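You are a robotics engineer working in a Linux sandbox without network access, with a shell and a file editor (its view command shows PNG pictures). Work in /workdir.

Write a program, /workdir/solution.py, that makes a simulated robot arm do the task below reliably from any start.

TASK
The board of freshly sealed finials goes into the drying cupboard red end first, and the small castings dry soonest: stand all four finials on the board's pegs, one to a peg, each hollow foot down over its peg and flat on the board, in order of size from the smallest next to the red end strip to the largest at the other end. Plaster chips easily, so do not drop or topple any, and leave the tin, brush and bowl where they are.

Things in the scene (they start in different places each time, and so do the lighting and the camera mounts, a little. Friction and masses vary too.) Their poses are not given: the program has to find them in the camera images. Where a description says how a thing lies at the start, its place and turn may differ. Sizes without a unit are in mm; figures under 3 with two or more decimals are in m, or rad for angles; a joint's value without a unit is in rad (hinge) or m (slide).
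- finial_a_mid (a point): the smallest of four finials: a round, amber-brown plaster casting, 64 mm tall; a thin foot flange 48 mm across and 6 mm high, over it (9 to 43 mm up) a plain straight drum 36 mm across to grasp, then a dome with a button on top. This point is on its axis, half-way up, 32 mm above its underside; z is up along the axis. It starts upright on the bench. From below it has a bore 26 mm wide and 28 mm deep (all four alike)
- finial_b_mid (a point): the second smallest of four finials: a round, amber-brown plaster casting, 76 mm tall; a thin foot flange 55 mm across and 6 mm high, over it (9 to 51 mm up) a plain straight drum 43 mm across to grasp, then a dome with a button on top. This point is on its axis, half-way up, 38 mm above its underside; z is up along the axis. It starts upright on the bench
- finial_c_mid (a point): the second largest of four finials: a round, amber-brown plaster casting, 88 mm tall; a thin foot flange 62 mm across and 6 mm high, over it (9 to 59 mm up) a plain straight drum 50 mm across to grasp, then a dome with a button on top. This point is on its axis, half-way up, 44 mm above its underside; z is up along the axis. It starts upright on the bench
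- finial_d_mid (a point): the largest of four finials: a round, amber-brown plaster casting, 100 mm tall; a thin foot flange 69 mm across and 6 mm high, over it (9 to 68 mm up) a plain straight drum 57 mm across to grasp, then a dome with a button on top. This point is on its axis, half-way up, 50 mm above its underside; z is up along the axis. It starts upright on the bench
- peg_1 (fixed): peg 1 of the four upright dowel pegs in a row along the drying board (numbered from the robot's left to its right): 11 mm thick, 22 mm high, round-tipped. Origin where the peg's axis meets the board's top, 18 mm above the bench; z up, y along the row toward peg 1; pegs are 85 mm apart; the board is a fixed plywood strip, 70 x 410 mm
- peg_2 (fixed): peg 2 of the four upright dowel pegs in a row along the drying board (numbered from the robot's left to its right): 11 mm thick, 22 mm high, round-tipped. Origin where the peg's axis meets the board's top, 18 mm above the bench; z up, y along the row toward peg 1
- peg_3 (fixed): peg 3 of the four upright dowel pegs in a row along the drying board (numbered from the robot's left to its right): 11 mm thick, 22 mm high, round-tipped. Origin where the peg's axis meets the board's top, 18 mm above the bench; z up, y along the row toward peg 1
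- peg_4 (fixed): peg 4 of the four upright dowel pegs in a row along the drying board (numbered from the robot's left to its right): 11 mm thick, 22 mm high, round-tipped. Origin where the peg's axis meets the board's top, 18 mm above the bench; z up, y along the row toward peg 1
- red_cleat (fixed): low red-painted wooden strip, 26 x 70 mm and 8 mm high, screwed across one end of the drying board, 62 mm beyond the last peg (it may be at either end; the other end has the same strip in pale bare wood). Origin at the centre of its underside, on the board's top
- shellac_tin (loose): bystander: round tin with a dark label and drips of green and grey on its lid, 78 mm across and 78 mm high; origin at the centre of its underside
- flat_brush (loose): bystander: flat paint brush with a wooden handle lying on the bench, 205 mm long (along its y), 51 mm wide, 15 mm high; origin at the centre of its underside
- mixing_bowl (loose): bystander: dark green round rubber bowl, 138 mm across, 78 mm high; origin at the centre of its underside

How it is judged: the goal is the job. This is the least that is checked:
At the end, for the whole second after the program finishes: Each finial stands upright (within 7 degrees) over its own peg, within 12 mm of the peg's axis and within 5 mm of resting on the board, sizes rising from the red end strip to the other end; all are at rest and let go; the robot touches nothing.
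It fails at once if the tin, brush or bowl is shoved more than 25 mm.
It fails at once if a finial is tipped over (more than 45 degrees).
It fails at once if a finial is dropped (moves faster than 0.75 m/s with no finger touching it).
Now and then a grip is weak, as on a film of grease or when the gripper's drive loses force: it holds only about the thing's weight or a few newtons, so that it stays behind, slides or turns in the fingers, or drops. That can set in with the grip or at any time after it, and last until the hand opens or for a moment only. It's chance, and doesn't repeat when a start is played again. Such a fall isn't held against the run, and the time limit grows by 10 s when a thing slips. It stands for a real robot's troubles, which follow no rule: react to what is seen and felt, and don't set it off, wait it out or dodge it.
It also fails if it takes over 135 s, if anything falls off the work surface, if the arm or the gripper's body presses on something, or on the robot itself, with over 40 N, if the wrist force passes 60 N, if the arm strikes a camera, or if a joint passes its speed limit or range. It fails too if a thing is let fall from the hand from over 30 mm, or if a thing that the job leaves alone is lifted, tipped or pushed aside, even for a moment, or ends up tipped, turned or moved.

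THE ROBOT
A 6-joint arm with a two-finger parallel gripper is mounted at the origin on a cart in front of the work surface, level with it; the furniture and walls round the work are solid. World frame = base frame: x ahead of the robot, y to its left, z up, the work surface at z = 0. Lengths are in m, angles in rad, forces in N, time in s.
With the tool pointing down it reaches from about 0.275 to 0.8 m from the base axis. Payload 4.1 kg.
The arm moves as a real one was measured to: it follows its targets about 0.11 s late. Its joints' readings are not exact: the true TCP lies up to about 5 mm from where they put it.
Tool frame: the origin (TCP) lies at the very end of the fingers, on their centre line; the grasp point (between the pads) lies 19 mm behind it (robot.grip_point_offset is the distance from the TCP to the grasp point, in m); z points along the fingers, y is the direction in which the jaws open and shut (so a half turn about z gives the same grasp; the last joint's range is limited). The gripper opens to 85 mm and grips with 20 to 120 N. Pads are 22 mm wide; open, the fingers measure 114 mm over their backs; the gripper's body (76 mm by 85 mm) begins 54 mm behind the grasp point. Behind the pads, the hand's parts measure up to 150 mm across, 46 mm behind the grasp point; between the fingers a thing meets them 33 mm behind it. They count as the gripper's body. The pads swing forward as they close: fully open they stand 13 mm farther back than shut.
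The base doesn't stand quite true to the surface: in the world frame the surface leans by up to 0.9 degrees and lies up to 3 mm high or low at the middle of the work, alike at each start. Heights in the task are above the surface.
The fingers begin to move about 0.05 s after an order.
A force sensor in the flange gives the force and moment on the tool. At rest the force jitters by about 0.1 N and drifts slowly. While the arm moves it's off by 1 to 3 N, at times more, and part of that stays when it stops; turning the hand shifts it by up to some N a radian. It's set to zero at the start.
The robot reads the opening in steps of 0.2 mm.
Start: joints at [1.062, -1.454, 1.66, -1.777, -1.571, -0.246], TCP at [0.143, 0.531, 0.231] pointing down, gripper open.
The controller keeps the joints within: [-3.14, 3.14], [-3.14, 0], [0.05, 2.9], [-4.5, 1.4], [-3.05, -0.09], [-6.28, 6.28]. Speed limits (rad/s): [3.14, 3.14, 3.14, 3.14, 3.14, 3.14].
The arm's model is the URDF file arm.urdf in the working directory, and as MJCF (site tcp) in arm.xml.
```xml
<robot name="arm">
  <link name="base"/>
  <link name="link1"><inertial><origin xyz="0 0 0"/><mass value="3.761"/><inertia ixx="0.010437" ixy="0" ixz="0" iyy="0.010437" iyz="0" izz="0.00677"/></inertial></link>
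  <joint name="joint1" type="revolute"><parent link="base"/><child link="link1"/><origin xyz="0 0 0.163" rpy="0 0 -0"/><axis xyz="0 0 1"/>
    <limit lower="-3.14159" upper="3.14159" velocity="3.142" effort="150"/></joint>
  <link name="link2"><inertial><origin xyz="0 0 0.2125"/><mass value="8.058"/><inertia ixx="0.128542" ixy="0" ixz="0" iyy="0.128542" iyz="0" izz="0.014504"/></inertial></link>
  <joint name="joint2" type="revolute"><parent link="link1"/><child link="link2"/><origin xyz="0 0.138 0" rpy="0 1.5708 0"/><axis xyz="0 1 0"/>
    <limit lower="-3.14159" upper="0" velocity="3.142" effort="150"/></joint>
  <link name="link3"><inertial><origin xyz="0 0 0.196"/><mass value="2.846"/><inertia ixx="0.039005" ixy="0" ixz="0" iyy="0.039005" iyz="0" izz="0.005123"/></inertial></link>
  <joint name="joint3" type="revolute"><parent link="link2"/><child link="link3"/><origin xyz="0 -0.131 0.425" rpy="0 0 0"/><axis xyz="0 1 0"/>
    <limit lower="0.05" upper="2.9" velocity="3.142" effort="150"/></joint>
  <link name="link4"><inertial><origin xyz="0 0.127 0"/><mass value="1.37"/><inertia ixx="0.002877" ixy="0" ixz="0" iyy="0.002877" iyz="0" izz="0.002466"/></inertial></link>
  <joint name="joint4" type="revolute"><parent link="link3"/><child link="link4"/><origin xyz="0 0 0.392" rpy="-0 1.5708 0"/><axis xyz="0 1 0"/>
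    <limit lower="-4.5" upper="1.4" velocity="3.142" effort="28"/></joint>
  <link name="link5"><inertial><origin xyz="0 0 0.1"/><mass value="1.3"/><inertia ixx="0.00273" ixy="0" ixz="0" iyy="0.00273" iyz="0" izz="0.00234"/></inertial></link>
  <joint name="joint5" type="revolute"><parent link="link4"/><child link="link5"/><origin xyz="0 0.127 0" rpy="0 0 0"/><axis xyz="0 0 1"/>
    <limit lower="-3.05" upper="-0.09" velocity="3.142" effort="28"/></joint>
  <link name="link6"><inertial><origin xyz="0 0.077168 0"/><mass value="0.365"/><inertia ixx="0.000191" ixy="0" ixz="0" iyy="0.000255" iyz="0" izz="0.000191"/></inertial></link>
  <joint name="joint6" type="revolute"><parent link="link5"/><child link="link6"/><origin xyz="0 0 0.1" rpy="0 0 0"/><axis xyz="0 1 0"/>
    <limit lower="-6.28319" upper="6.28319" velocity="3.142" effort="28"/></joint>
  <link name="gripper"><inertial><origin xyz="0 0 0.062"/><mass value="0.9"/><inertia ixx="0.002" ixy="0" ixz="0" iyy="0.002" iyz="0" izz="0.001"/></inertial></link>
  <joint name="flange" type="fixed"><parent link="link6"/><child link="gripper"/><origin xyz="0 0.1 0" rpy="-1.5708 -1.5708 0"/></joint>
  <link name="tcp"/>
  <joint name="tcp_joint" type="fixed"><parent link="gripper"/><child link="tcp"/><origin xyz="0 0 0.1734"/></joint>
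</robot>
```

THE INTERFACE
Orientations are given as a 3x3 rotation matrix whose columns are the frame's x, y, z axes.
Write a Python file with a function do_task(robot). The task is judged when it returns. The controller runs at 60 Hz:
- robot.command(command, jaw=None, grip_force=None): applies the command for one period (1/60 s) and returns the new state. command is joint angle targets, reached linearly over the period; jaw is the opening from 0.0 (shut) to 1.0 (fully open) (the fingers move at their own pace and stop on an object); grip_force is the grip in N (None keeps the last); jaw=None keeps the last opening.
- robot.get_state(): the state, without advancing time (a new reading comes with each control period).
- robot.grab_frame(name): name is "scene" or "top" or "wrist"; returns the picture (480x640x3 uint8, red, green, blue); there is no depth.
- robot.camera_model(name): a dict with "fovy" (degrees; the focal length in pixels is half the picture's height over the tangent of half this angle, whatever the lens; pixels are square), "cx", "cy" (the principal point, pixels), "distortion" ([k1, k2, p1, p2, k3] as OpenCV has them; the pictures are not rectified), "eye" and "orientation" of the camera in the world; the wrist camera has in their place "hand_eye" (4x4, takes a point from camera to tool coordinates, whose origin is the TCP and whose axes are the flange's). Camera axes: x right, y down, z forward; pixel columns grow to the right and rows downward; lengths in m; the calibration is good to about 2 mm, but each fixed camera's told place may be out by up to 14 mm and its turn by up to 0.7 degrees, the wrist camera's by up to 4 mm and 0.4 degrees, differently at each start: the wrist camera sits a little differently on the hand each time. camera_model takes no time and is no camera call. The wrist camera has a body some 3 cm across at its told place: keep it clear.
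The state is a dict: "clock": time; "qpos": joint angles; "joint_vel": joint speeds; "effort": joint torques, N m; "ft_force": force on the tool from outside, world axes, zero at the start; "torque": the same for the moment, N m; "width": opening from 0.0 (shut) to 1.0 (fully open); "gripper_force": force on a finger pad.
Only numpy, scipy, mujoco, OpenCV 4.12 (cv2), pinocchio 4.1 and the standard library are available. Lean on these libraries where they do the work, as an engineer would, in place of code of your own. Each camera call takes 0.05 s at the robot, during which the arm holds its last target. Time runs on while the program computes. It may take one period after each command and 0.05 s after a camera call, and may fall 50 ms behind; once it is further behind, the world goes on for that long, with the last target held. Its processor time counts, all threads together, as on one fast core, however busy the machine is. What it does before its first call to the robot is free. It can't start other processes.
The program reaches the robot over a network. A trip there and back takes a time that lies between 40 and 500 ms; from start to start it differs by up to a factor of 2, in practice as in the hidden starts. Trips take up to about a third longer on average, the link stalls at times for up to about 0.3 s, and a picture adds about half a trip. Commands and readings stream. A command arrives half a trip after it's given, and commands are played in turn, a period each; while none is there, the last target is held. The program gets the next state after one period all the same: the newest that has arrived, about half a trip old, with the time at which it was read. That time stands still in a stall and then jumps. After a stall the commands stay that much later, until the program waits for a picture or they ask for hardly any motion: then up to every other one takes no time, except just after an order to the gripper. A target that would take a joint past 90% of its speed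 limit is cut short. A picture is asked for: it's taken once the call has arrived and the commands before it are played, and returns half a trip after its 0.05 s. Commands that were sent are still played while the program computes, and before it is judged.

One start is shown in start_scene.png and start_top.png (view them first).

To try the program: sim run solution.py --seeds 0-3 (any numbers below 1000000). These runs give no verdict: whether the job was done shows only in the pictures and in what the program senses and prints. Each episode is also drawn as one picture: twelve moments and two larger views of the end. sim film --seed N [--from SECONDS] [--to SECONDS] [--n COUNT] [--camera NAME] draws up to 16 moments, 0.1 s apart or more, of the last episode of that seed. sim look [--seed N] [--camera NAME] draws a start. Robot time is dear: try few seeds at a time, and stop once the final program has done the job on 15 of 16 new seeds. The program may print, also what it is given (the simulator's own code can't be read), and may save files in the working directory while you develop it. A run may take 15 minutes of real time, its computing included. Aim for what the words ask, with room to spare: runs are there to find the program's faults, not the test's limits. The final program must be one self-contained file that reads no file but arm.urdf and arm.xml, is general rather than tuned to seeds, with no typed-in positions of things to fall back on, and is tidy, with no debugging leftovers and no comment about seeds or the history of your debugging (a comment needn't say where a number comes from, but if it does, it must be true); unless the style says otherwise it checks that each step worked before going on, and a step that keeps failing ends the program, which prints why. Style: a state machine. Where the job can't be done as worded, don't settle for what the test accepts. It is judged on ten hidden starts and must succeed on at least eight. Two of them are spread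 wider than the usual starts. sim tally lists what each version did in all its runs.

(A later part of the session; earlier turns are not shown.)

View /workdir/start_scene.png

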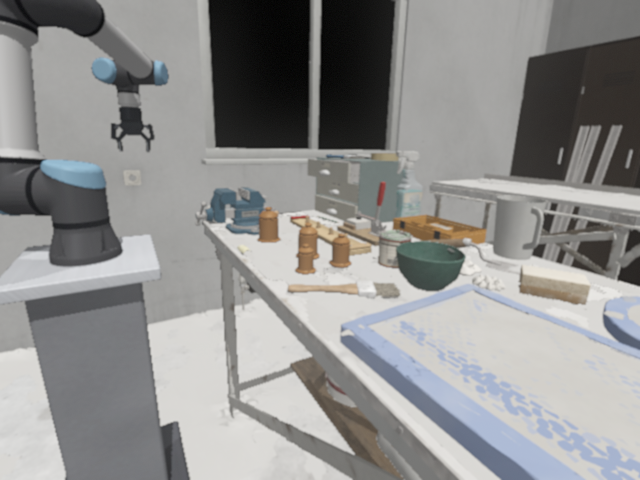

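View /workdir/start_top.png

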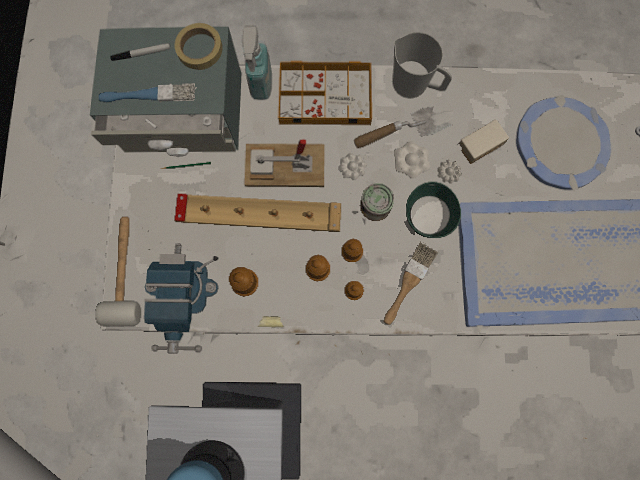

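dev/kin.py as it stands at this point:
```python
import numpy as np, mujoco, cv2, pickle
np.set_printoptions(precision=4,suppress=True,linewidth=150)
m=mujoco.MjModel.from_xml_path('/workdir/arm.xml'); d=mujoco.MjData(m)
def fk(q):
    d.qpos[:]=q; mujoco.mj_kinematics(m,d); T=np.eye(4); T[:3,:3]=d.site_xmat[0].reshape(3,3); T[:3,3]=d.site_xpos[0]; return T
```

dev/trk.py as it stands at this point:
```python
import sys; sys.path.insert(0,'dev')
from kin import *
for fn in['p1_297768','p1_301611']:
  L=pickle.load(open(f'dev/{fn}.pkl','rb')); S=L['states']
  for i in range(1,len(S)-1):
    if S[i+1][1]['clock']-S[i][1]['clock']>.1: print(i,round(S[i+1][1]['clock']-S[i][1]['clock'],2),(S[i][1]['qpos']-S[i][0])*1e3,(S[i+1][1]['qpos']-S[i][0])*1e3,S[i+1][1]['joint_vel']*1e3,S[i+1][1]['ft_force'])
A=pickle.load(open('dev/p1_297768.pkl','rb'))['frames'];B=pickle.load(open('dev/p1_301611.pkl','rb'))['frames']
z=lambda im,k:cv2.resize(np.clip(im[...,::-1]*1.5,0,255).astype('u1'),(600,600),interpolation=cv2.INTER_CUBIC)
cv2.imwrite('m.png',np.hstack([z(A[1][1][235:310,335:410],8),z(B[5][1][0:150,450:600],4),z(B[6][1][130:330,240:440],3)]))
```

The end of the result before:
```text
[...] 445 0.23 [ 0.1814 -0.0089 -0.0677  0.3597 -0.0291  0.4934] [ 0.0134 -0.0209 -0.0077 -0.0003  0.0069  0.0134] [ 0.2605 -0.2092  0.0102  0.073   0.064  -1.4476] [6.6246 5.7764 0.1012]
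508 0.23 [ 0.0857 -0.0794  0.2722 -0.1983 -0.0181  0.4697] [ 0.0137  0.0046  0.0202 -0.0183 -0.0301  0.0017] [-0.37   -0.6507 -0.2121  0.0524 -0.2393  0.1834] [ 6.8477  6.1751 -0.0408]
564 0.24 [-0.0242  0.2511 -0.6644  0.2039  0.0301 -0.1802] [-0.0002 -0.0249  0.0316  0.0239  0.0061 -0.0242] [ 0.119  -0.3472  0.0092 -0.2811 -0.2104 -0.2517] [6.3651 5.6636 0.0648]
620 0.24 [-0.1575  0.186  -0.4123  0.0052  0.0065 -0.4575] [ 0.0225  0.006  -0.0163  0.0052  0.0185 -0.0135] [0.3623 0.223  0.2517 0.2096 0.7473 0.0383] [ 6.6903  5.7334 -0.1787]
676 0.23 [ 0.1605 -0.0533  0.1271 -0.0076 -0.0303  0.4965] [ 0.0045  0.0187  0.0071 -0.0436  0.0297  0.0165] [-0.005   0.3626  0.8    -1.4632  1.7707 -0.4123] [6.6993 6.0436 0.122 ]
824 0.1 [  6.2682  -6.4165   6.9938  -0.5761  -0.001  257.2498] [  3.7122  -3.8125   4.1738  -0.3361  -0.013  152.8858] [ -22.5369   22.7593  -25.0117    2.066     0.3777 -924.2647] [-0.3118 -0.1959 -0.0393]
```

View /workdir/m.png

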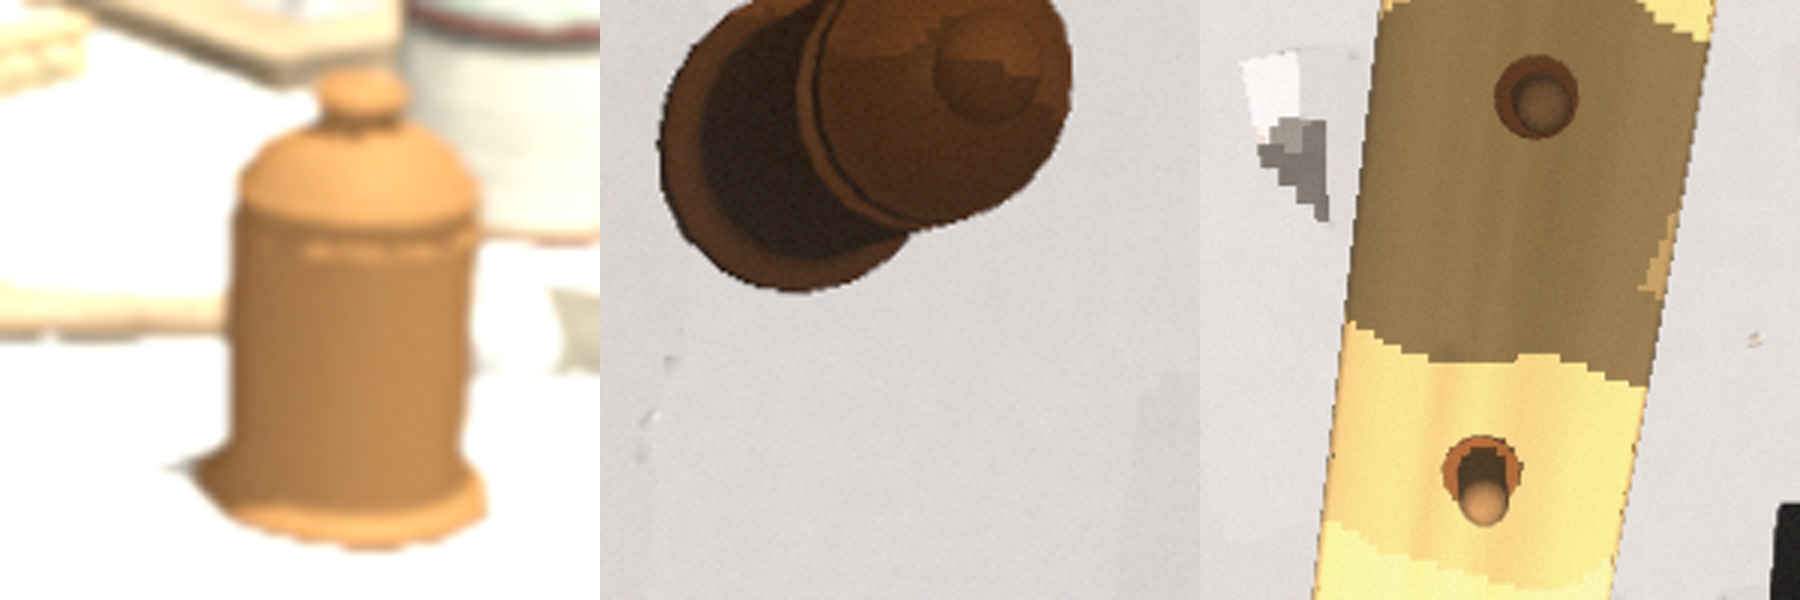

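```bash
cd /workdir; cat > dev/vis.py <<'E'
import cv2
import mujoco
import numpy as np
from scipy.optimize import least_squares, linear_sum_assignment
from scipy.spatial.transform import Rotation

cv2.setNumThreads(1)
UP = np.array([0.0, 0.0, 1.0])


class Size:
    """Dimensions of one finial, and its shape as convex parts, each a list of (height, radius) rings."""

    def __init__(self, name, height, foot, drum, drum_top):
        self.name, self.height, self.foot, self.radius, self.drum_top = name, height, foot / 2, drum / 2, drum_top
        r, rise = self.radius, height - drum_top
        dome = [(drum_top + rise * h, r * k) for h, k in DOME]
        button = [(drum_top + rise * h, r * k) for h, k in BUTTON]
        self.parts = [[(0.0, self.foot), (FL, self.foot), (0.009, r)], [(0.009, r), (drum_top, r)] + dome, button]

FL=0.004
DOME=[(0.08,1.0),(0.25,0.94),(0.45,0.76),(0.62,0.45)]
BUTTON=[(0.7,0.28),(0.84,0.37),(0.95,0.27),(1.0,0.1)]
def sizes(): return [Size("a", 0.064, 0.048, 0.036, 0.043), Size("b", 0.076, 0.055, 0.043, 0.051),
         Size("c", 0.088, 0.062, 0.050, 0.059), Size("d", 0.100, 0.069, 0.057, 0.068)]
SIZES=sizes()
PEG_PARTS = [[(0.0, 0.0093)], [(0.0, 0.0055), (0.0165, 0.0055), (0.0195, 0.0046), (0.0215, 0.0023)]]

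def unit(v):
    return v / np.linalg.norm(v, axis=-1, keepdims=True)

def transform(rotation, origin):
    pose = np.eye(4)
    pose[:3, :3], pose[:3, 3] = rotation, origin
    return pose

class Camera:
    """A pinhole camera with lens distortion at a pose in the world."""

    def __init__(self, model, pose):
        self.model, self.rotation, self.eye = model, pose[:3, :3], pose[:3, 3]
        self.focal = 240 / np.tan(np.radians(model["fovy"]) / 2)
        self.matrix = np.array([[self.focal, 0, model["cx"]], [0, self.focal, model["cy"]], [0, 0, 1]])
        self.distortion = np.asarray(model["distortion"], float)

    def project(self, points):
        local = (np.reshape(points, (-1, 3)) - self.eye) @ self.rotation
        return cv2.projectPoints(local, np.zeros(3), np.zeros(3), self.matrix, self.distortion)[0].reshape(-1, 2)

    def on_plane(self, pixels, z):
        flat = cv2.undistortPoints(np.asarray(pixels, float).reshape(-1, 1, 2), self.matrix, self.distortion)
        rays = np.c_[flat.reshape(-1, 2), np.ones(len(flat))] @ self.rotation.T
        return self.eye + rays * ((z - self.eye[2]) / rays[:, 2:])

def sample(image, pixels):
    """Bilinear samples of an image at an array of pixels (rows, columns, 2); zero outside it."""
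    return cv2.remap(image, np.asarray(pixels, np.float32), None, cv2.INTER_LINEAR)

class Picture:
    """A frame, white-balanced on the grey bench, as colour ratios, which shadows hardly change."""

    def __init__(self, frame, camera):
        self.camera = camera; self.frame=frame
        few = frame[::6, ::6].reshape(-1, 3).astype(np.float32)
        grey = (few.max(1) > 60) & (few.min(1) > 0.62 * few.max(1))
        rgb = cv2.GaussianBlur(frame.astype(np.float32), (0, 0), 0.6) / np.median(few[grey], axis=0)
        red, green, blue = cv2.split(cv2.log(rgb + 0.02))
        self.light = rgb.max(axis=2)
        lit = self.light > 0.1
        self.amber = (red - green) * lit
        self.wood = (red - blue) * lit

def outline(camera, parts, base, axis, spacing):
    """Points of a round body on its silhouette: in the world, in the picture, and their outward normals there."""
    across = unit(np.cross(axis, [0.6, 0.64, 0.48]))
    turn = np.linspace(0, 2 * np.pi, 48, endpoint=False)[:, None]
    ring = np.cos(turn) * across + np.sin(turn) * np.cross(axis, across)
    mask, found = np.zeros((480, 640), np.uint8), []
    for part in parts:
        points = np.vstack([base + h * axis + r * ring for h, r in part])
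        pixels = camera.project(points)
        hull = cv2.convexHull(pixels.astype(np.float32), returnPoints=False).ravel()
        cv2.fillConvexPoly(mask, np.round(pixels[hull] * 16).astype(np.int32), 1, shift=4)
        corners = np.c_[points, pixels][np.r_[hull, hull[0]]]
        sides = np.diff(corners, axis=0)
        length = np.linalg.norm(sides[:, 3:], axis=1)
        start = np.r_[0, np.cumsum(length)]
        along = np.arange(0, start[-1] - 1e-6, spacing)
        k = np.searchsorted(start, along, side="right") - 1
        found.append(np.c_[corners[k] + sides[k] * ((along - start[k]) / length[k])[:, None],
                           unit(sides[k, 3:])[:, ::-1] * [1, -1]])
    found = np.vstack(found)
    x, y = np.round(found[:, 3:5] + 1.6 * found[:, 5:]).astype(int).T
    keep = (x > 2) & (x < 637) & (y > 2) & (y < 477)
    keep[keep] = mask[y[keep], x[keep]] == 0
    return found[keep, :3], found[keep, 3:5], found[keep, 5:], mask

def edge_offsets(picture, pixels, normals, reach):
    """How far out along each normal the amber ends, and whether that edge is clear and not against a finger."""
    steps = np.arange(-reach - 3, reach + 3.1, 0.5)
    lines = pixels[:, None] + steps[:, None] * normals[:, None]
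    amber, light = sample(picture.amber, lines), sample(picture.light, lines)
    inner, outer = amber[:, 3:-9], amber[:, 9:-3]
    fall = (inner - outer) * (light[:, 12:] > 0.3) * (np.maximum(inner, outer) < 0.85)
    best = np.argmax(fall * (1 - 0.4 * (steps[6:-6] / reach) ** 2), axis=1)
    rows = np.arange(len(best))
    slope = np.maximum(-np.diff(amber, axis=1), 0)[rows[:, None], best[:, None] + np.arange(3, 9)] + 1e-6
    offsets = steps[6 + best] + slope @ np.arange(-1.25, 1.3, 0.5) / slope.sum(axis=1)
    return offsets, fall[rows, best] > 0.06

class Fit:
    pass

def fit_body(picture, parts, base, axis, freedom, reaches):
    """Pull a round body's silhouette onto the amber edges; `freedom` is the spread allowed in x, y, z and tilt."""
    camera, spread = picture.camera, np.r_[freedom, freedom[3], freedom[3]]
    base, moved = np.array(base, float), np.zeros(6)
    pixel_size = np.linalg.norm(base - camera.eye) / camera.focal
    spacing = np.clip(parts[0][0][1] / pixel_size / 14, 1.5, 4)
    fit=Fit(); fit.base,fit.axis,fit.support,fit.share=base,axis,0,0
    for reach in reaches:
        points, pixels, normals, _ = outline(camera, parts, base, axis, spacing)
        if len(points) < 12:
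            return fit
        offsets, clear = edge_offsets(picture, pixels, normals, reach)
        motions = [np.broadcast_to(e, points.shape) for e in np.eye(3)] + [np.cross(e, points - base) for e in np.eye(3)]
        jacobian = np.stack([((camera.project(points + 1e-5 * m) - pixels) * normals).sum(1) / 1e-5 for m in motions], 1)
        jacobian, step = jacobian * spread, np.zeros(6)
        for scale in reach * np.array([1.0, 0.5, 0.3, 0.2, 0.2]):
            weight = 0.2 * clear / (1 + ((offsets - jacobian @ step) / scale) ** 2) ** 2
            step = np.linalg.solve(jacobian.T * weight @ jacobian + np.eye(6), jacobian.T * weight @ offsets - moved)
        moved += step
        base, axis = base + (step * spread)[:3], Rotation.from_rotvec((step * spread)[3:]).apply(axis)
    res=offsets - jacobian @ step
    good = clear & (abs(res) < 1.0)
    fit.base,fit.axis,fit.support,fit.share=base,axis,good.mean(),good.sum()/max(clear.sum(),1)
    fit.dbg=(pixels+normals*offsets[:,None],clear,good,res,points)
    return fit

def shift_to_match(picture, parts, bases, axis, reach):
    """Slide the bodies' joint silhouette over the picture by up to `reach` (m); returns the best level shift."""
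    camera = picture.camera
    centre = np.mean(bases, axis=0)
    span = int(reach * camera.focal / np.linalg.norm(centre - camera.eye))
    mask = np.max([outline(camera, parts, base, axis, 4)[3] for base in bases], axis=0)
    rim = cv2.dilate(mask, np.ones((11, 11), np.uint8)) - mask
    template = (mask / max(mask.sum(), 1) - rim / max(rim.sum(), 1)).astype(np.float32)
    amber = cv2.copyMakeBorder(picture.amber * (picture.amber < 0.85), *[span] * 4, cv2.BORDER_REPLICATE)
    shift = np.subtract(cv2.minMaxLoc(cv2.matchTemplate(amber, template, cv2.TM_CCORR))[3], span)
    return camera.on_plane(camera.project(centre) + shift, centre[2])[0] - centre
E
cat > dev/t1.py <<'E'
import sys,time; sys.path.insert(0,'dev')
from kin import fk,pickle
import vis
from vis import *
np.set_printoptions(precision=1,suppress=True,linewidth=150)
out=[]
for fn,F in [('p1_297768',[(3,.4896,-.4909),(0,.4883,-.1298),(2,.4252,-.0647),(1,.3522,-.3465)]),('p1_301611',[(3,.564,-.3427),(0,.5051,-.2579),(1,.4446,-.1257),(2,.4211,-.2634)])]:
  L=pickle.load(open(f'dev/{fn}.pkl','rb')); M=L['models']['wrist']
  for k,x,y in F:
   for j,(n,im,s) in enumerate(L['frames']):
    if n!='wrist':continue
    cam=Camera(M,fk(s['qpos'])@M['hand_eye']); b=np.array([x,y,0]); uv=cam.project(b+.04*UP)[0]
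    if not(50<uv[0]<600 and 40<uv[1]<290) or np.hypot(*(cam.eye-b)[:2])>.25: continue
    t=time.time();P=Picture(im,cam);t1=time.time()
    b=b+shift_to_match(P,SIZES[k].parts,[b],UP,.04);t2=time.time()
    f=fit_body(P,SIZES[k].parts,b,UP,[.02,.02,.02,1e-4],[12,8,5,3,3]);t3=time.time()
    print(fn,k,j,f.base*1e3,'%.2f %.2f'%(f.support,f.share),np.array([t1-t,t2-t1,t3-t2])*1e3)
    c=cam.project(f.base+.04*UP)[0]; o=cv2.warpAffine(im[...,::-1],np.array([[2,0,160-2*c[0]],[0,2,160-2*c[1]]]),(320,320))
    for p in outline(cam,SIZES[k].parts,f.base,UP,3)[1]: o[tuple(np.clip(np.round((p-c)*2+160).astype(int),0,319)[::-1])]=(255,255,0)
    for p,cl,g in zip(*f.dbg[:3]):
        if cl and not g: cv2.circle(o,tuple(np.round((p-c)*2+160).astype(int).tolist()),1,(0,0,255),-1)
    out.append(o)
out+=[out[0]*0]*(-len(out)%6)
cv2.imwrite('m.png',np.vstack([np.hstack(out[i:i+6]) for i in range(0,len(out),6)]))
E
python3 dev/t1.py
```

View /workdir/m.png

```text
p1_297768 3 7 [ 500.8 -508.2    4.3] 0.88 0.88 [57.7 79.5 38.6]
p1_297768 0 6 [ 502.6 -144.4   -0.6] 0.85 0.85 [42.7 62.  34.8]
p1_297768 0 8 [ 504.3 -143.8   -3.7] 0.94 0.94 [40.8 64.2 38.1]
p1_297768 0 9 [ 505.4 -145.    -3. ] 0.96 0.96 [49.6 68.8 37.5]
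p1_297768 2 5 [438.7 -78.2  -2. ] 0.87 0.87 [46.9 60.9 28.7]
p1_297768 2 6 [439.1 -77.5  -1.2] 0.76 0.76 [39.  61.9 39.4]
p1_297768 2 8 [439.7 -77.1  -1.7] 0.96 0.96 [37.3 85.5 41.6]
p1_297768 2 9 [440.3 -77.5  -2.4] 0.91 0.91 [51.2 87.7 44.8]
p1_297768 1 10 [ 364.9 -367.2    0.6] 0.93 0.93 [53.2 84.1 51.5]
p1_297768 1 11 [ 359.2 -371.2   -1.1] 1.00 1.00 [57.5 83.7 40. ]
p1_301611 3 7 [ 578.8 -351.6   -1.2] 0.90 0.90 [53.8 83.1 30.7]
p1_301611 3 10 [ 579.8 -352.1    0.4] 0.92 0.92 [40.4 72.9 39.2]
p1_301611 0 8 [ 522.6 -265.    -5.9] 0.97 0.97 [50.4 70.5 42.5]
p1_301611 0 10 [ 523.4 -264.9   -3. ] 0.85 0.85 [41.1 72.1 32.7]
p1_301611 0 11 [ 523.6 -263.4   -4.2] 0.91 0.91 [37.1 67.6 38. ]
p1_301611 1 6 [ 456.8 -129.8   -3.1] 0.74 0.74 [38.3 77.7 50.3]
p1_301611 1 9 [ 457.7 -128.7   -6.9] 0.98 0.98 [48.8 89.3 47. ]
p1_301611 2 8 [ 434.2 -271.9   -2. ] 0.88 0.88 [56.1 79.4 50.5]
p1_301611 2 10 [ 435.1 -271.4   -3.5] 0.93 0.93 [48.4 87.  48.7]
p1_301611 2 11 [ 435.  -270.5   -6.5] 1.00 1.00 [49.9 79.7 41.5]
```

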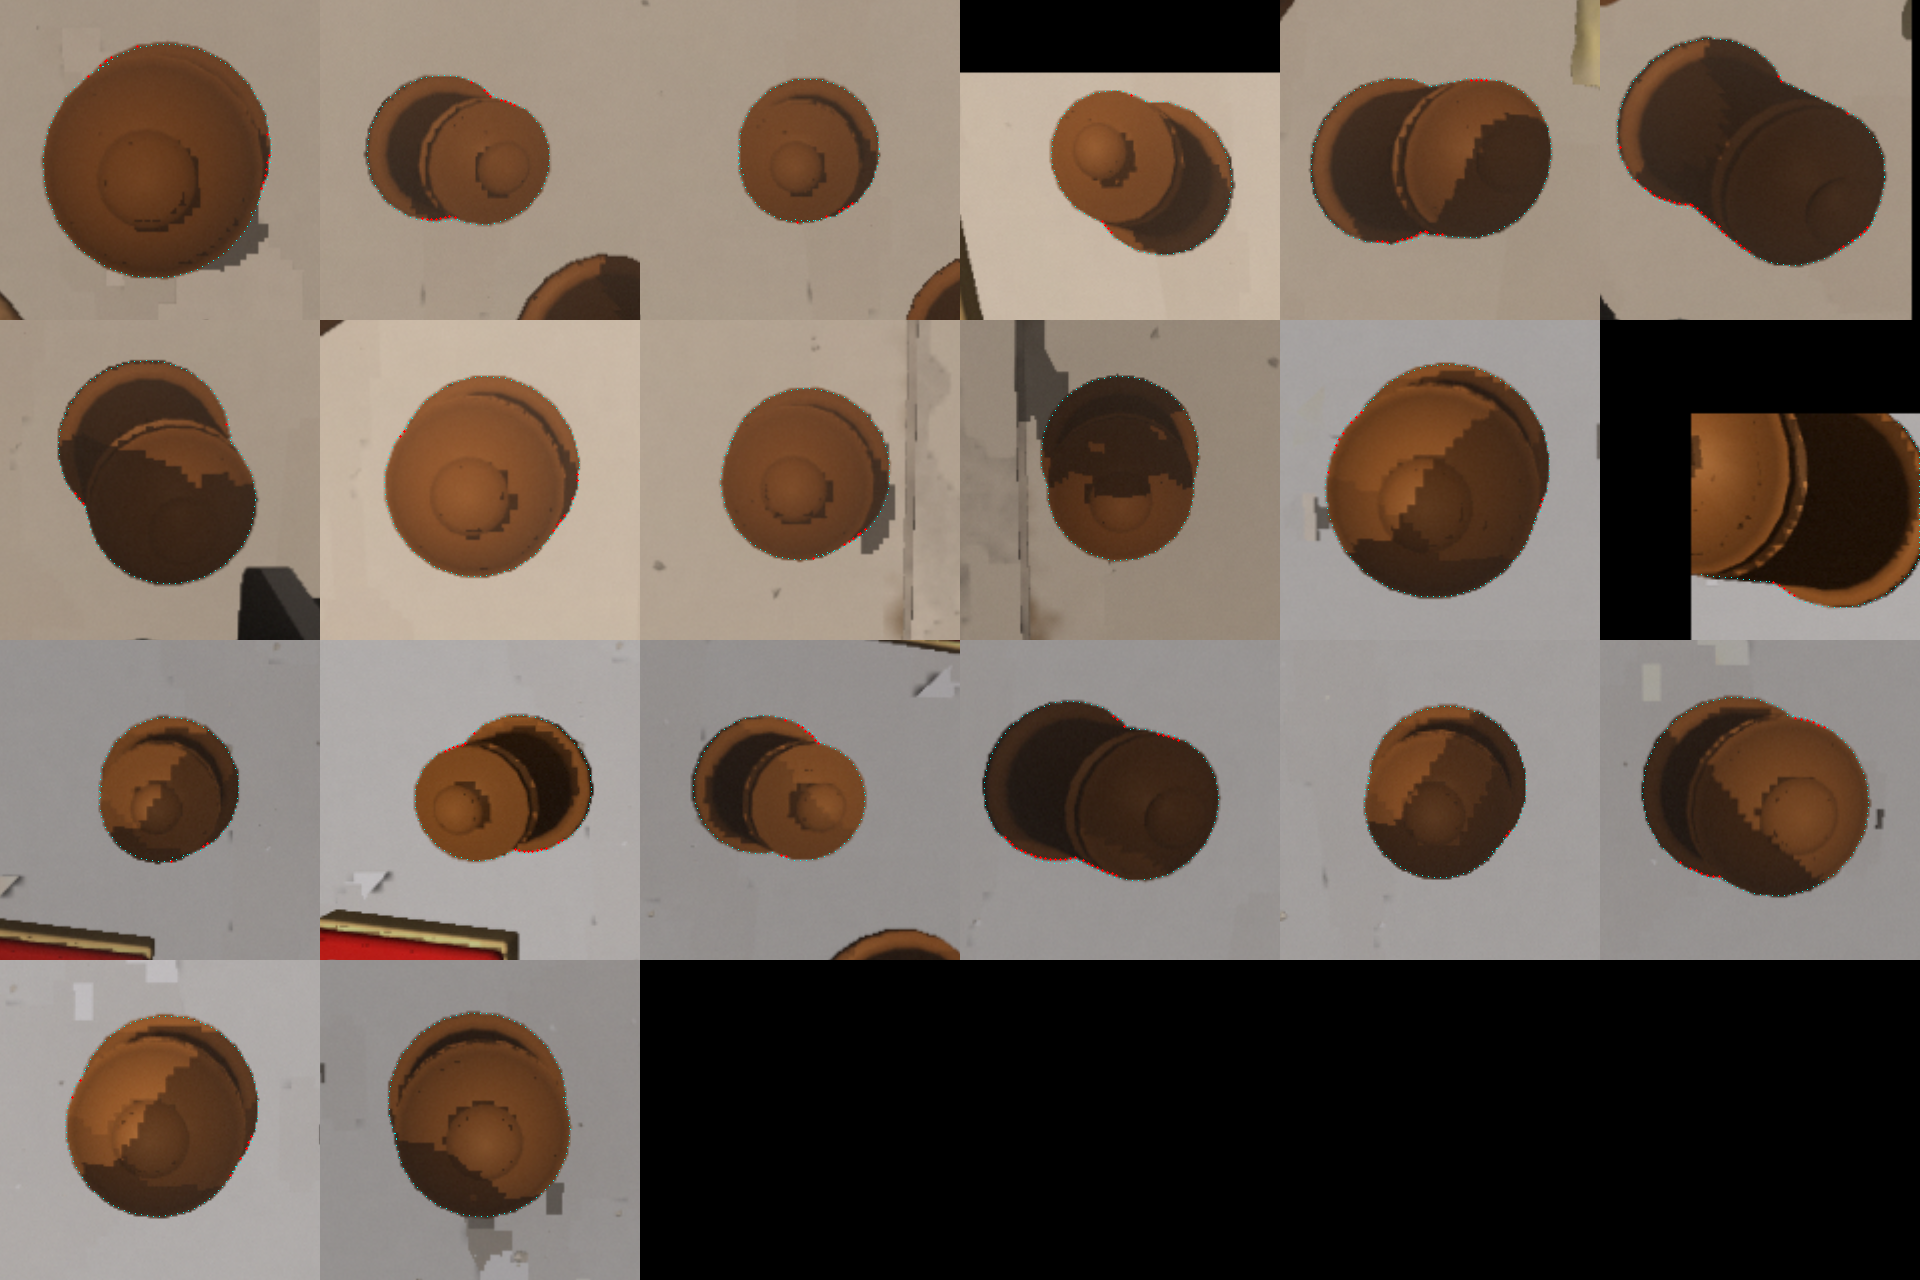

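```bash
cd /workdir; cat > dev/t2.py <<'E'
import sys,time; sys.path.insert(0,'dev')
from kin import fk,pickle
from vis import *
np.set_printoptions(precision=2,suppress=True,linewidth=150)
out=[]
for fn,c,ang in [('p1_297768',(.58,.012),-1.45),('p1_301611',(.57,.005),-1.69)]:
  L=pickle.load(open(f'dev/{fn}.pkl','rb')); M=L['models']['wrist']
  def pegs(p): return np.array(p[:3])+np.outer((np.arange(4)-1.5)*.085,[np.cos(p[3]),np.sin(p[3]),p[4]])
  B=pegs([*c,.018,ang,0]); obs=[]
  for j in [4,3,5,6,9]:
    n,im,s=L['frames'][j]
    T=fk(s['qpos']);cam=Camera(M,T@M['hand_eye']);P=Picture(im,cam)
    if j==4: B=B+shift_to_match(P,PEG_PARTS,B,UP,.04)
    for k in range(4):
      uv=cam.project(B[k])[0]
      if not(30<uv[0]<610 and 25<uv[1]<400): continue
      b=B[k]+shift_to_match(P,PEG_PARTS,[B[k]],UP,.012)
      f=fit_body(P,PEG_PARTS,b,UP,[.01,.01,1e-5,1e-4],[5,3,2])
      print(j,k,f.base*1e3,'%.2f %.2f'%(f.support,f.share),np.median(f.dbg[3][f.dbg[4][:,2]<b[2]+.001]))
      if f.support>.6: obs.append((j,T,k,cam.project(f.base)[0]))
      if j==4:B[k]=f.base
  for use in([3,4,5],[3,4,5,6,9]):
    def he(p): return M['hand_eye']@transform(Rotation.from_rotvec(p[8:]).as_matrix(),p[5:8])
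    def res(p): return np.r_[np.concatenate([Camera(M,T@he(p)).project(pegs(p)[k])[0]-uv for j,T,k,uv in obs if j in use])/.5,p[5:8]/.003,p[8:]/.005]
    r=least_squares(res,np.r_[*c,.018,ang,np.zeros(7)],x_scale=.01); print(r.x*1e3,'\n',r.fun*.5)
E
python3 dev/t2.py
```

```text
4 0 [569.7  119.67  18.  ] 0.90 0.90 -0.7675382293901536
4 1 [580.02  35.67  18.  ] 0.63 0.63 -0.6773133123412899
4 2 [591.23 -48.34  18.  ] 0.66 0.66 -0.8892883583989797
4 3 [ 602.91 -131.92   18.  ] 0.85 0.85 -0.8311777915360204
3 0 [567.7  115.52  18.  ] 0.60 0.60 -0.7503403902765082
3 1 [579.26  31.72  18.  ] 0.65 0.65 -0.5803780855162964
3 2 [590.4  -52.32  18.  ] 0.73 0.73 -0.46323658702851644
3 3 [ 601.01 -136.92   18.  ] 0.95 0.95 -0.5057212731734563
5 0 [573.55 117.8   18.  ] 0.91 0.91 -0.6323400424926767
5 1 [584.76  34.45  18.  ] 0.86 0.86 -0.49386427553402856
5 2 [595.67 -48.99  18.  ] 0.61 0.61 -0.7266448226899866
6 2 [595.26 -49.82  18.  ] 0.81 0.81 -0.6347242933510945
6 3 [ 607.28 -133.83   18.  ] 0.60 0.60 -0.7095969347829261
9 1 [583.1   33.86  18.  ] 0.87 0.87 -0.7697444740832537
9 2 [595.19 -49.34  18.  ] 0.75 0.75 -0.6746995831131033
9 3 [ 607.11 -133.66   18.  ] 0.84 0.84 -0.6560611914974435
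[  587.45    -8.82    16.47 -1438.75     8.19     1.47    -1.24    -0.34     1.35     3.82     0.14] 
 [ 0.24  0.47 -0.21 -0.45 -0.36 -0.22  0.24  0.64  0.02 -0.09 -0.13 -0.01  0.44 -0.12 -0.16  0.16  0.09  0.04 -0.1  -0.43  0.25 -0.21 -0.06  0.13
  0.38  0.01]
[  587.39    -8.81    16.27 -1438.      10.87     2.      -1.2     -0.32     1.39     2.34     0.37] 
 [ 0.55  0.6  -0.22 -0.39 -0.46 -0.25  0.3   0.47 -0.15 -0.17 -0.16 -0.09  0.53 -0.07  0.05 -0.2   0.18 -0.12 -0.15 -0.46 -0.64  0.04  0.6   0.36
 -0.52  0.34 -0.07 -0.22  0.22  0.07  0.33 -0.2  -0.05  0.14  0.23  0.04]
4 0 [606.73 111.06  18.  ] 0.70 0.70 -0.8965181136405611
4 1 [594.9   28.39  18.  ] 0.50 0.50 -1.0481724939793455
4 2 [584.7  -53.54  18.  ] 0.60 0.60 -0.9214072085414251
4 3 [ 574.82 -136.92   18.  ] 0.58 0.58 -1.17413156071697
3 0 [605.94 113.53  18.  ] 0.53 0.53 -0.8712750088016712
3 1 [593.64  30.53  18.  ] 0.51 0.51 -0.9535510605923233
3 2 [584.27 -53.21  18.  ] 0.67 0.69 -0.5865335023278441
3 3 [ 573.52 -136.88   18.  ] 0.58 0.58 -0.2867393052793982
5 0 [604.42 109.07  18.  ] 0.72 0.72 -0.8304875157365332
5 1 [595.25  26.79  18.  ] 0.60 0.60 -0.6286732046362332
5 2 [584.58 -56.78  18.  ] 0.44 0.44 -1.1412735039868342
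6 1 [594.65  25.08  18.  ] 0.58 0.63 -0.6595682021047053
6 2 [584.26 -57.66  18.  ] 0.54 0.54 -0.6676560480603203
6 3 [ 573.72 -140.58   18.  ] 0.49 0.49 -1.0179229543317487
9 1 [601.11  17.23  18.  ] 0.00 0.00 -2.0
9 2 [581.17 -57.87  18.  ] 0.61 0.61 -0.8069853802098275
9 3 [ 570.12 -140.24   18.  ] 0.55 0.55 -1.435576347362838
[  589.2     -9.46    18.83 -1701.62   113.37    -0.74     0.35     0.1     -0.3     -0.72    -0.09] 
 [-0.    0.01  0.   -0.   -0.01 -0.   -0.12  0.06  0.02 -0.03 -0.07 -0.01]
[  588.85   -13.53    14.9  -1700.64     6.97    -0.49     0.84     0.23    -1.71    -0.41     1.78] 
 [ 0.11  0.02 -0.05 -0.06 -0.02  0.08 -0.05 -0.01 -0.08  0.14  0.04 -0.17 -0.04  0.18]
```

```bash
cd /workdir; python3 - <<'E'
s=open('dev/vis.py').read()
s=s.replace('''cv2.GaussianBlur(frame.astype(np.float32), (0, 0), 0.6) / np.median(few[grey], axis=0)
        red, green, blue = cv2.split(cv2.log(rgb + 0.02))
        self.light = rgb.max(axis=2)
''','''cv2.split(cv2.GaussianBlur(frame.astype(np.float32), (3, 3), 0.6))
        rgb = [channel / float(white) for channel, white in zip(rgb, np.median(few[grey], axis=0))]
        red, green, blue = (cv2.log(channel + 0.02) for channel in rgb)
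        self.green, self.light = rgb[1], np.maximum(rgb[0], rgb[1])
''')
s=s.replace('''    slope = np.maximum(-np.diff(amber, axis=1), 0)[rows[:, None], best[:, None] + np.arange(3, 9)] + 1e-6
    offsets = steps[6 + best] + slope @ np.arange(-1.25, 1.3, 0.5) / slope.sum(axis=1)
''','''    rise = np.diff(sample(picture.green, lines), axis=1)[rows[:, None], best[:, None] + np.arange(3, 11)]
    rise = np.maximum(rise, 1e-3) ** 2
    offsets = steps[6 + best] + rise @ np.arange(-1.25, 2.3, 0.5) / rise.sum(axis=1)
''').replace('0.0093','0.009')
open('dev/vis.py','w').write(s)
E
python3 dev/t1.py; python3 dev/t2.py
cat > dev/t3.py <<'E'
import sys,time; sys.path.insert(0,'dev')
from kin import fk,pickle
from vis import *
out=[]
for i in range(1,9):
    im=cv2.imread(f'pics/look_{i}.png')[...,::-1].copy(); P=Picture(im,None)
    sm=cv2.blur(P.amber,(3,3))
    cool=sm<-.05
    rough=(cv2.morphologyEx(P.light,cv2.MORPH_GRADIENT,np.ones((3,3)))>.22)|(P.light<.6)
    warm=cv2.dilate((P.wood>.2).astype('u1'),np.ones((5,5)))>0
    m=cv2.morphologyEx(((cool|rough)&~warm).astype('u1'),cv2.MORPH_CLOSE,np.ones((3,3)))
    m=cv2.morphologyEx(m,cv2.MORPH_OPEN,np.ones((3,3)))
    n,lab=cv2.connectedComponents(m); ok=np.bincount(lab[cool],minlength=n)>15; ok[0]=0
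    o=im[...,::-1].copy(); o[m>0,0]=255; o[ok[lab],2]=255
    out.append(cv2.resize(o[110:360,100:540],None,fx=1.45,fy=1.45))
out.append(out[0]*0)
cv2.imwrite('m.png',np.vstack([np.hstack(out[i:i+3]) for i in range(0,9,3)]))
L=pickle.load(open(f'dev/p1_297768.pkl','rb')); M=L['models']['wrist']
def tri(o):
    r=least_squares(lambda X:np.concatenate([Camera(M,fk(L['frames'][j][2]['qpos'])@M['hand_eye']).project(X)[0]-uv for j,uv in o]),[.5,.1,.05]); print(r.x,r.fun)
tri([(2,(347,287)),(3,(198,87)),(4,(178,249)),(5,(399,343))])
tri([(2,(308,370)),(3,(168,217)),(4,(304,282)),(5,(444,220))])
tri([(2,(303,266)),(3,(110,22))])
E
python3 dev/t3.py
```

View /workdir/m.png

```text
p1_297768 3 7 [ 500.7 -508.3    5.3] 0.89 0.89 [26.6 78.3 35.1]
p1_297768 0 6 [ 503.8 -144.7    2.5] 0.85 0.85 [14.  67.7 35.3]
p1_297768 0 8 [ 504.1 -144.1   -1.2] 0.96 0.96 [17.8 78.8 35.1]
p1_297768 0 9 [ 504.3 -144.5    0.2] 0.96 0.96 [13.9 61.1 36.6]
p1_297768 2 5 [439.6 -78.1  -0.5] 0.90 0.90 [14.7 66.8 39.3]
p1_297768 2 6 [439.5 -78.   -0.6] 0.93 0.93 [17.4 68.  43.4]
p1_297768 2 8 [440.2 -78.    0.9] 0.97 0.97 [17.9 62.8 34.8]
p1_297768 2 9 [440.2 -77.6  -0.8] 0.93 0.93 [14.9 76.3 36.1]
p1_297768 1 10 [ 364.7 -367.3    2.9] 0.95 0.95 [17.4 77.3 34.4]
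p1_297768 1 11 [ 359.2 -370.5    1.4] 1.00 1.00 [14.2 66.1 35.9]
p1_301611 3 7 [ 578.7 -351.8    0.7] 0.86 0.86 [22.8 78.6 34.6]
p1_301611 3 10 [ 579.3 -351.8    0.4] 0.95 0.95 [19.7 69.8 32.8]
p1_301611 0 8 [ 522.3 -265.3   -2.2] 0.99 0.99 [15.1 77.3 39.8]
p1_301611 0 10 [ 521.9 -265.4    0.5] 0.84 0.84 [19.3 74.7 32.3]
p1_301611 0 11 [ 522.2 -262.9   -0.7] 0.88 0.88 [14.6 69.1 35.4]
p1_301611 1 6 [ 458.2 -130.2   -0.7] 0.76 0.76 [18.1 71.6 38.7]
p1_301611 1 9 [ 457.4 -129.    -3.6] 0.96 0.96 [14.9 63.2 38.7]
p1_301611 2 8 [ 434.8 -272.1    0.2] 0.88 0.88 [16.7 63.8 42.6]
p1_301611 2 10 [ 434.9 -271.6   -1.3] 0.92 0.92 [17.  77.6 40.2]
p1_301611 2 11 [ 434.8 -270.2   -4.4] 1.00 1.00 [14.7 63.2 38.1]
4 0 [569.67 119.53  18.  ] 0.98 0.98 -0.1014964531017619
4 1 [580.63  36.15  18.  ] 0.93 0.93 0.002714324906812813
4 2 [591.7  -47.82  18.  ] 1.00 1.00 -0.13398767516446683
4 3 [ 602.7  -131.92   18.  ] 0.95 0.95 -0.09303895757855184
3 0 [567.82 116.03  18.  ] 0.99 0.99 -0.04709390432758713
3 1 [579.05  32.28  18.  ] 0.96 0.96 -0.11863945761377778
3 2 [590.03 -51.75  18.  ] 1.00 1.00 -0.12546888490563526
3 3 [ 601.14 -136.28   18.  ] 0.98 0.98 -0.01928272666100317
5 0 [573.37 117.31  18.  ] 0.98 0.98 -0.04208883735097679
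5 1 [584.52  34.12  18.  ] 0.96 0.96 -0.08414677411228566
5 2 [595.64 -49.68  18.  ] 0.98 0.98 -0.196839992635368
6 2 [595.53 -49.94  18.  ] 0.94 0.94 -0.10088742987590152
6 3 [ 606.66 -134.07   18.  ] 0.95 0.95 -0.09016815381855581
9 1 [582.95  33.77  18.  ] 1.00 1.00 0.0700559960404651
9 2 [594.67 -49.51  18.  ] 1.00 1.00 -0.08653819665419941
9 3 [ 606.27 -133.47   18.  ] 0.97 0.97 0.010545519859128414
[  587.21    -8.7     16.39 -1439.6      9.93     2.17    -0.91    -0.25     0.91     1.94     1.27] 
 [-0.05  0.14  0.14  0.04 -0.02  0.05  0.1  -0.09  0.15  0.04 -0.15 -0.14 -0.02 -0.05  0.02 -0.03 -0.13  0.05 -0.01 -0.07 -0.    0.03  0.36 -0.15
 -0.04  0.09  0.19  0.13]
[  587.18    -8.67    16.19 -1440.4      9.77     3.12    -0.86    -0.23     1.12    -0.95     1.44] 
 [ 0.14  0.12  0.12  0.07 -0.11  0.1   0.1  -0.04  0.17  0.12 -0.14 -0.16 -0.02 -0.14  0.02 -0.14 -0.07  0.05  0.04 -0.08  0.04  0.07  0.09 -0.29
  0.02  0.22 -0.24  0.19 -0.06 -0.09 -0.07 -0.04  0.52 -0.14 -0.04  0.11 -0.1   0.14]
4 0 [606.57 111.39  18.  ] 1.00 1.00 -0.15464446002247273
4 1 [595.71  28.89  18.  ] 1.00 1.00 -0.32308438502770453
4 2 [584.88 -54.1   18.  ] 1.00 1.00 -0.16184437909339083
4 3 [ 574.41 -137.31   18.  ] 1.00 1.00 -0.26450521165155216
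3 0 [605.12 113.6   18.  ] 0.98 0.98 -0.2728346298436197
3 1 [594.52  31.19  18.  ] 1.00 1.00 -0.22936949103072046
3 2 [583.92 -52.56  18.  ] 0.92 0.94 -0.23094302577353087
3 3 [ 573.12 -135.86   18.  ] 0.96 0.96 -0.09884000045899223
5 0 [604.93 109.02  18.  ] 1.00 1.00 -0.08821320557451698
5 1 [594.42  26.61  18.  ] 1.00 1.00 -0.26404431583209276
5 2 [583.84 -56.32  18.  ] 1.00 1.00 -0.3926266937658515
6 1 [594.19  24.25  18.  ] 0.91 0.97 -0.1213664265462643
6 2 [583.54 -58.05  18.  ] 1.00 1.00 -0.1394314076971077
6 3 [ 573.01 -141.04   18.  ] 1.00 1.00 -0.4136057239186719
9 1 [584.41  21.55  18.  ] 0.00 0.00 -1.219770888921464
9 2 [580.82 -57.46  18.  ] 1.00 1.00 -0.19437896296937532
9 3 [ 570.66 -140.19   18.  ] 1.00 1.00 -0.2208747002750481
[  588.95   -12.85    12.64 -1700.08    10.18    -0.23     1.11     0.3      0.39     0.73     2.06] 
 [-0.02  0.23  0.07 -0.09  0.04 -0.27  0.19  0.1  -0.   -0.07 -0.02  0.34 -0.12 -0.4  -0.03 -0.01 -0.14 -0.   -0.04 -0.    0.05  0.17 -0.04  0.19
  0.05  0.04  0.07  0.21]
[  588.95   -12.88    12.56 -1701.19     9.37     0.29     1.32     0.36     1.01    -0.87     3.04] 
 [-0.01  0.24  0.03 -0.1  -0.01 -0.31  0.17  0.04 -0.04 -0.02 -0.03  0.38 -0.1  -0.38  0.02 -0.03 -0.12  0.02 -0.05 -0.05  0.01  0.09  0.06  0.
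 -0.03 -0.06  0.17  0.31 -0.12 -0.    0.03 -0.15  0.05  0.22  0.06  0.1  -0.09  0.3 ]
[0.5319 0.0884 0.0587] [ 3.3646  0.1324  1.0229 -2.1967  1.2877 -0.2542  4.4564 -1.0333]
[0.5008 0.0021 0.0401] [ 3.558  -0.1826  1.8716 -2.9626  2.6003  0.2157  4.5584  0.0004]
[0.4956 0.119  0.0973] [-0.3922  0.3111  0.3053 -0.2377]
```

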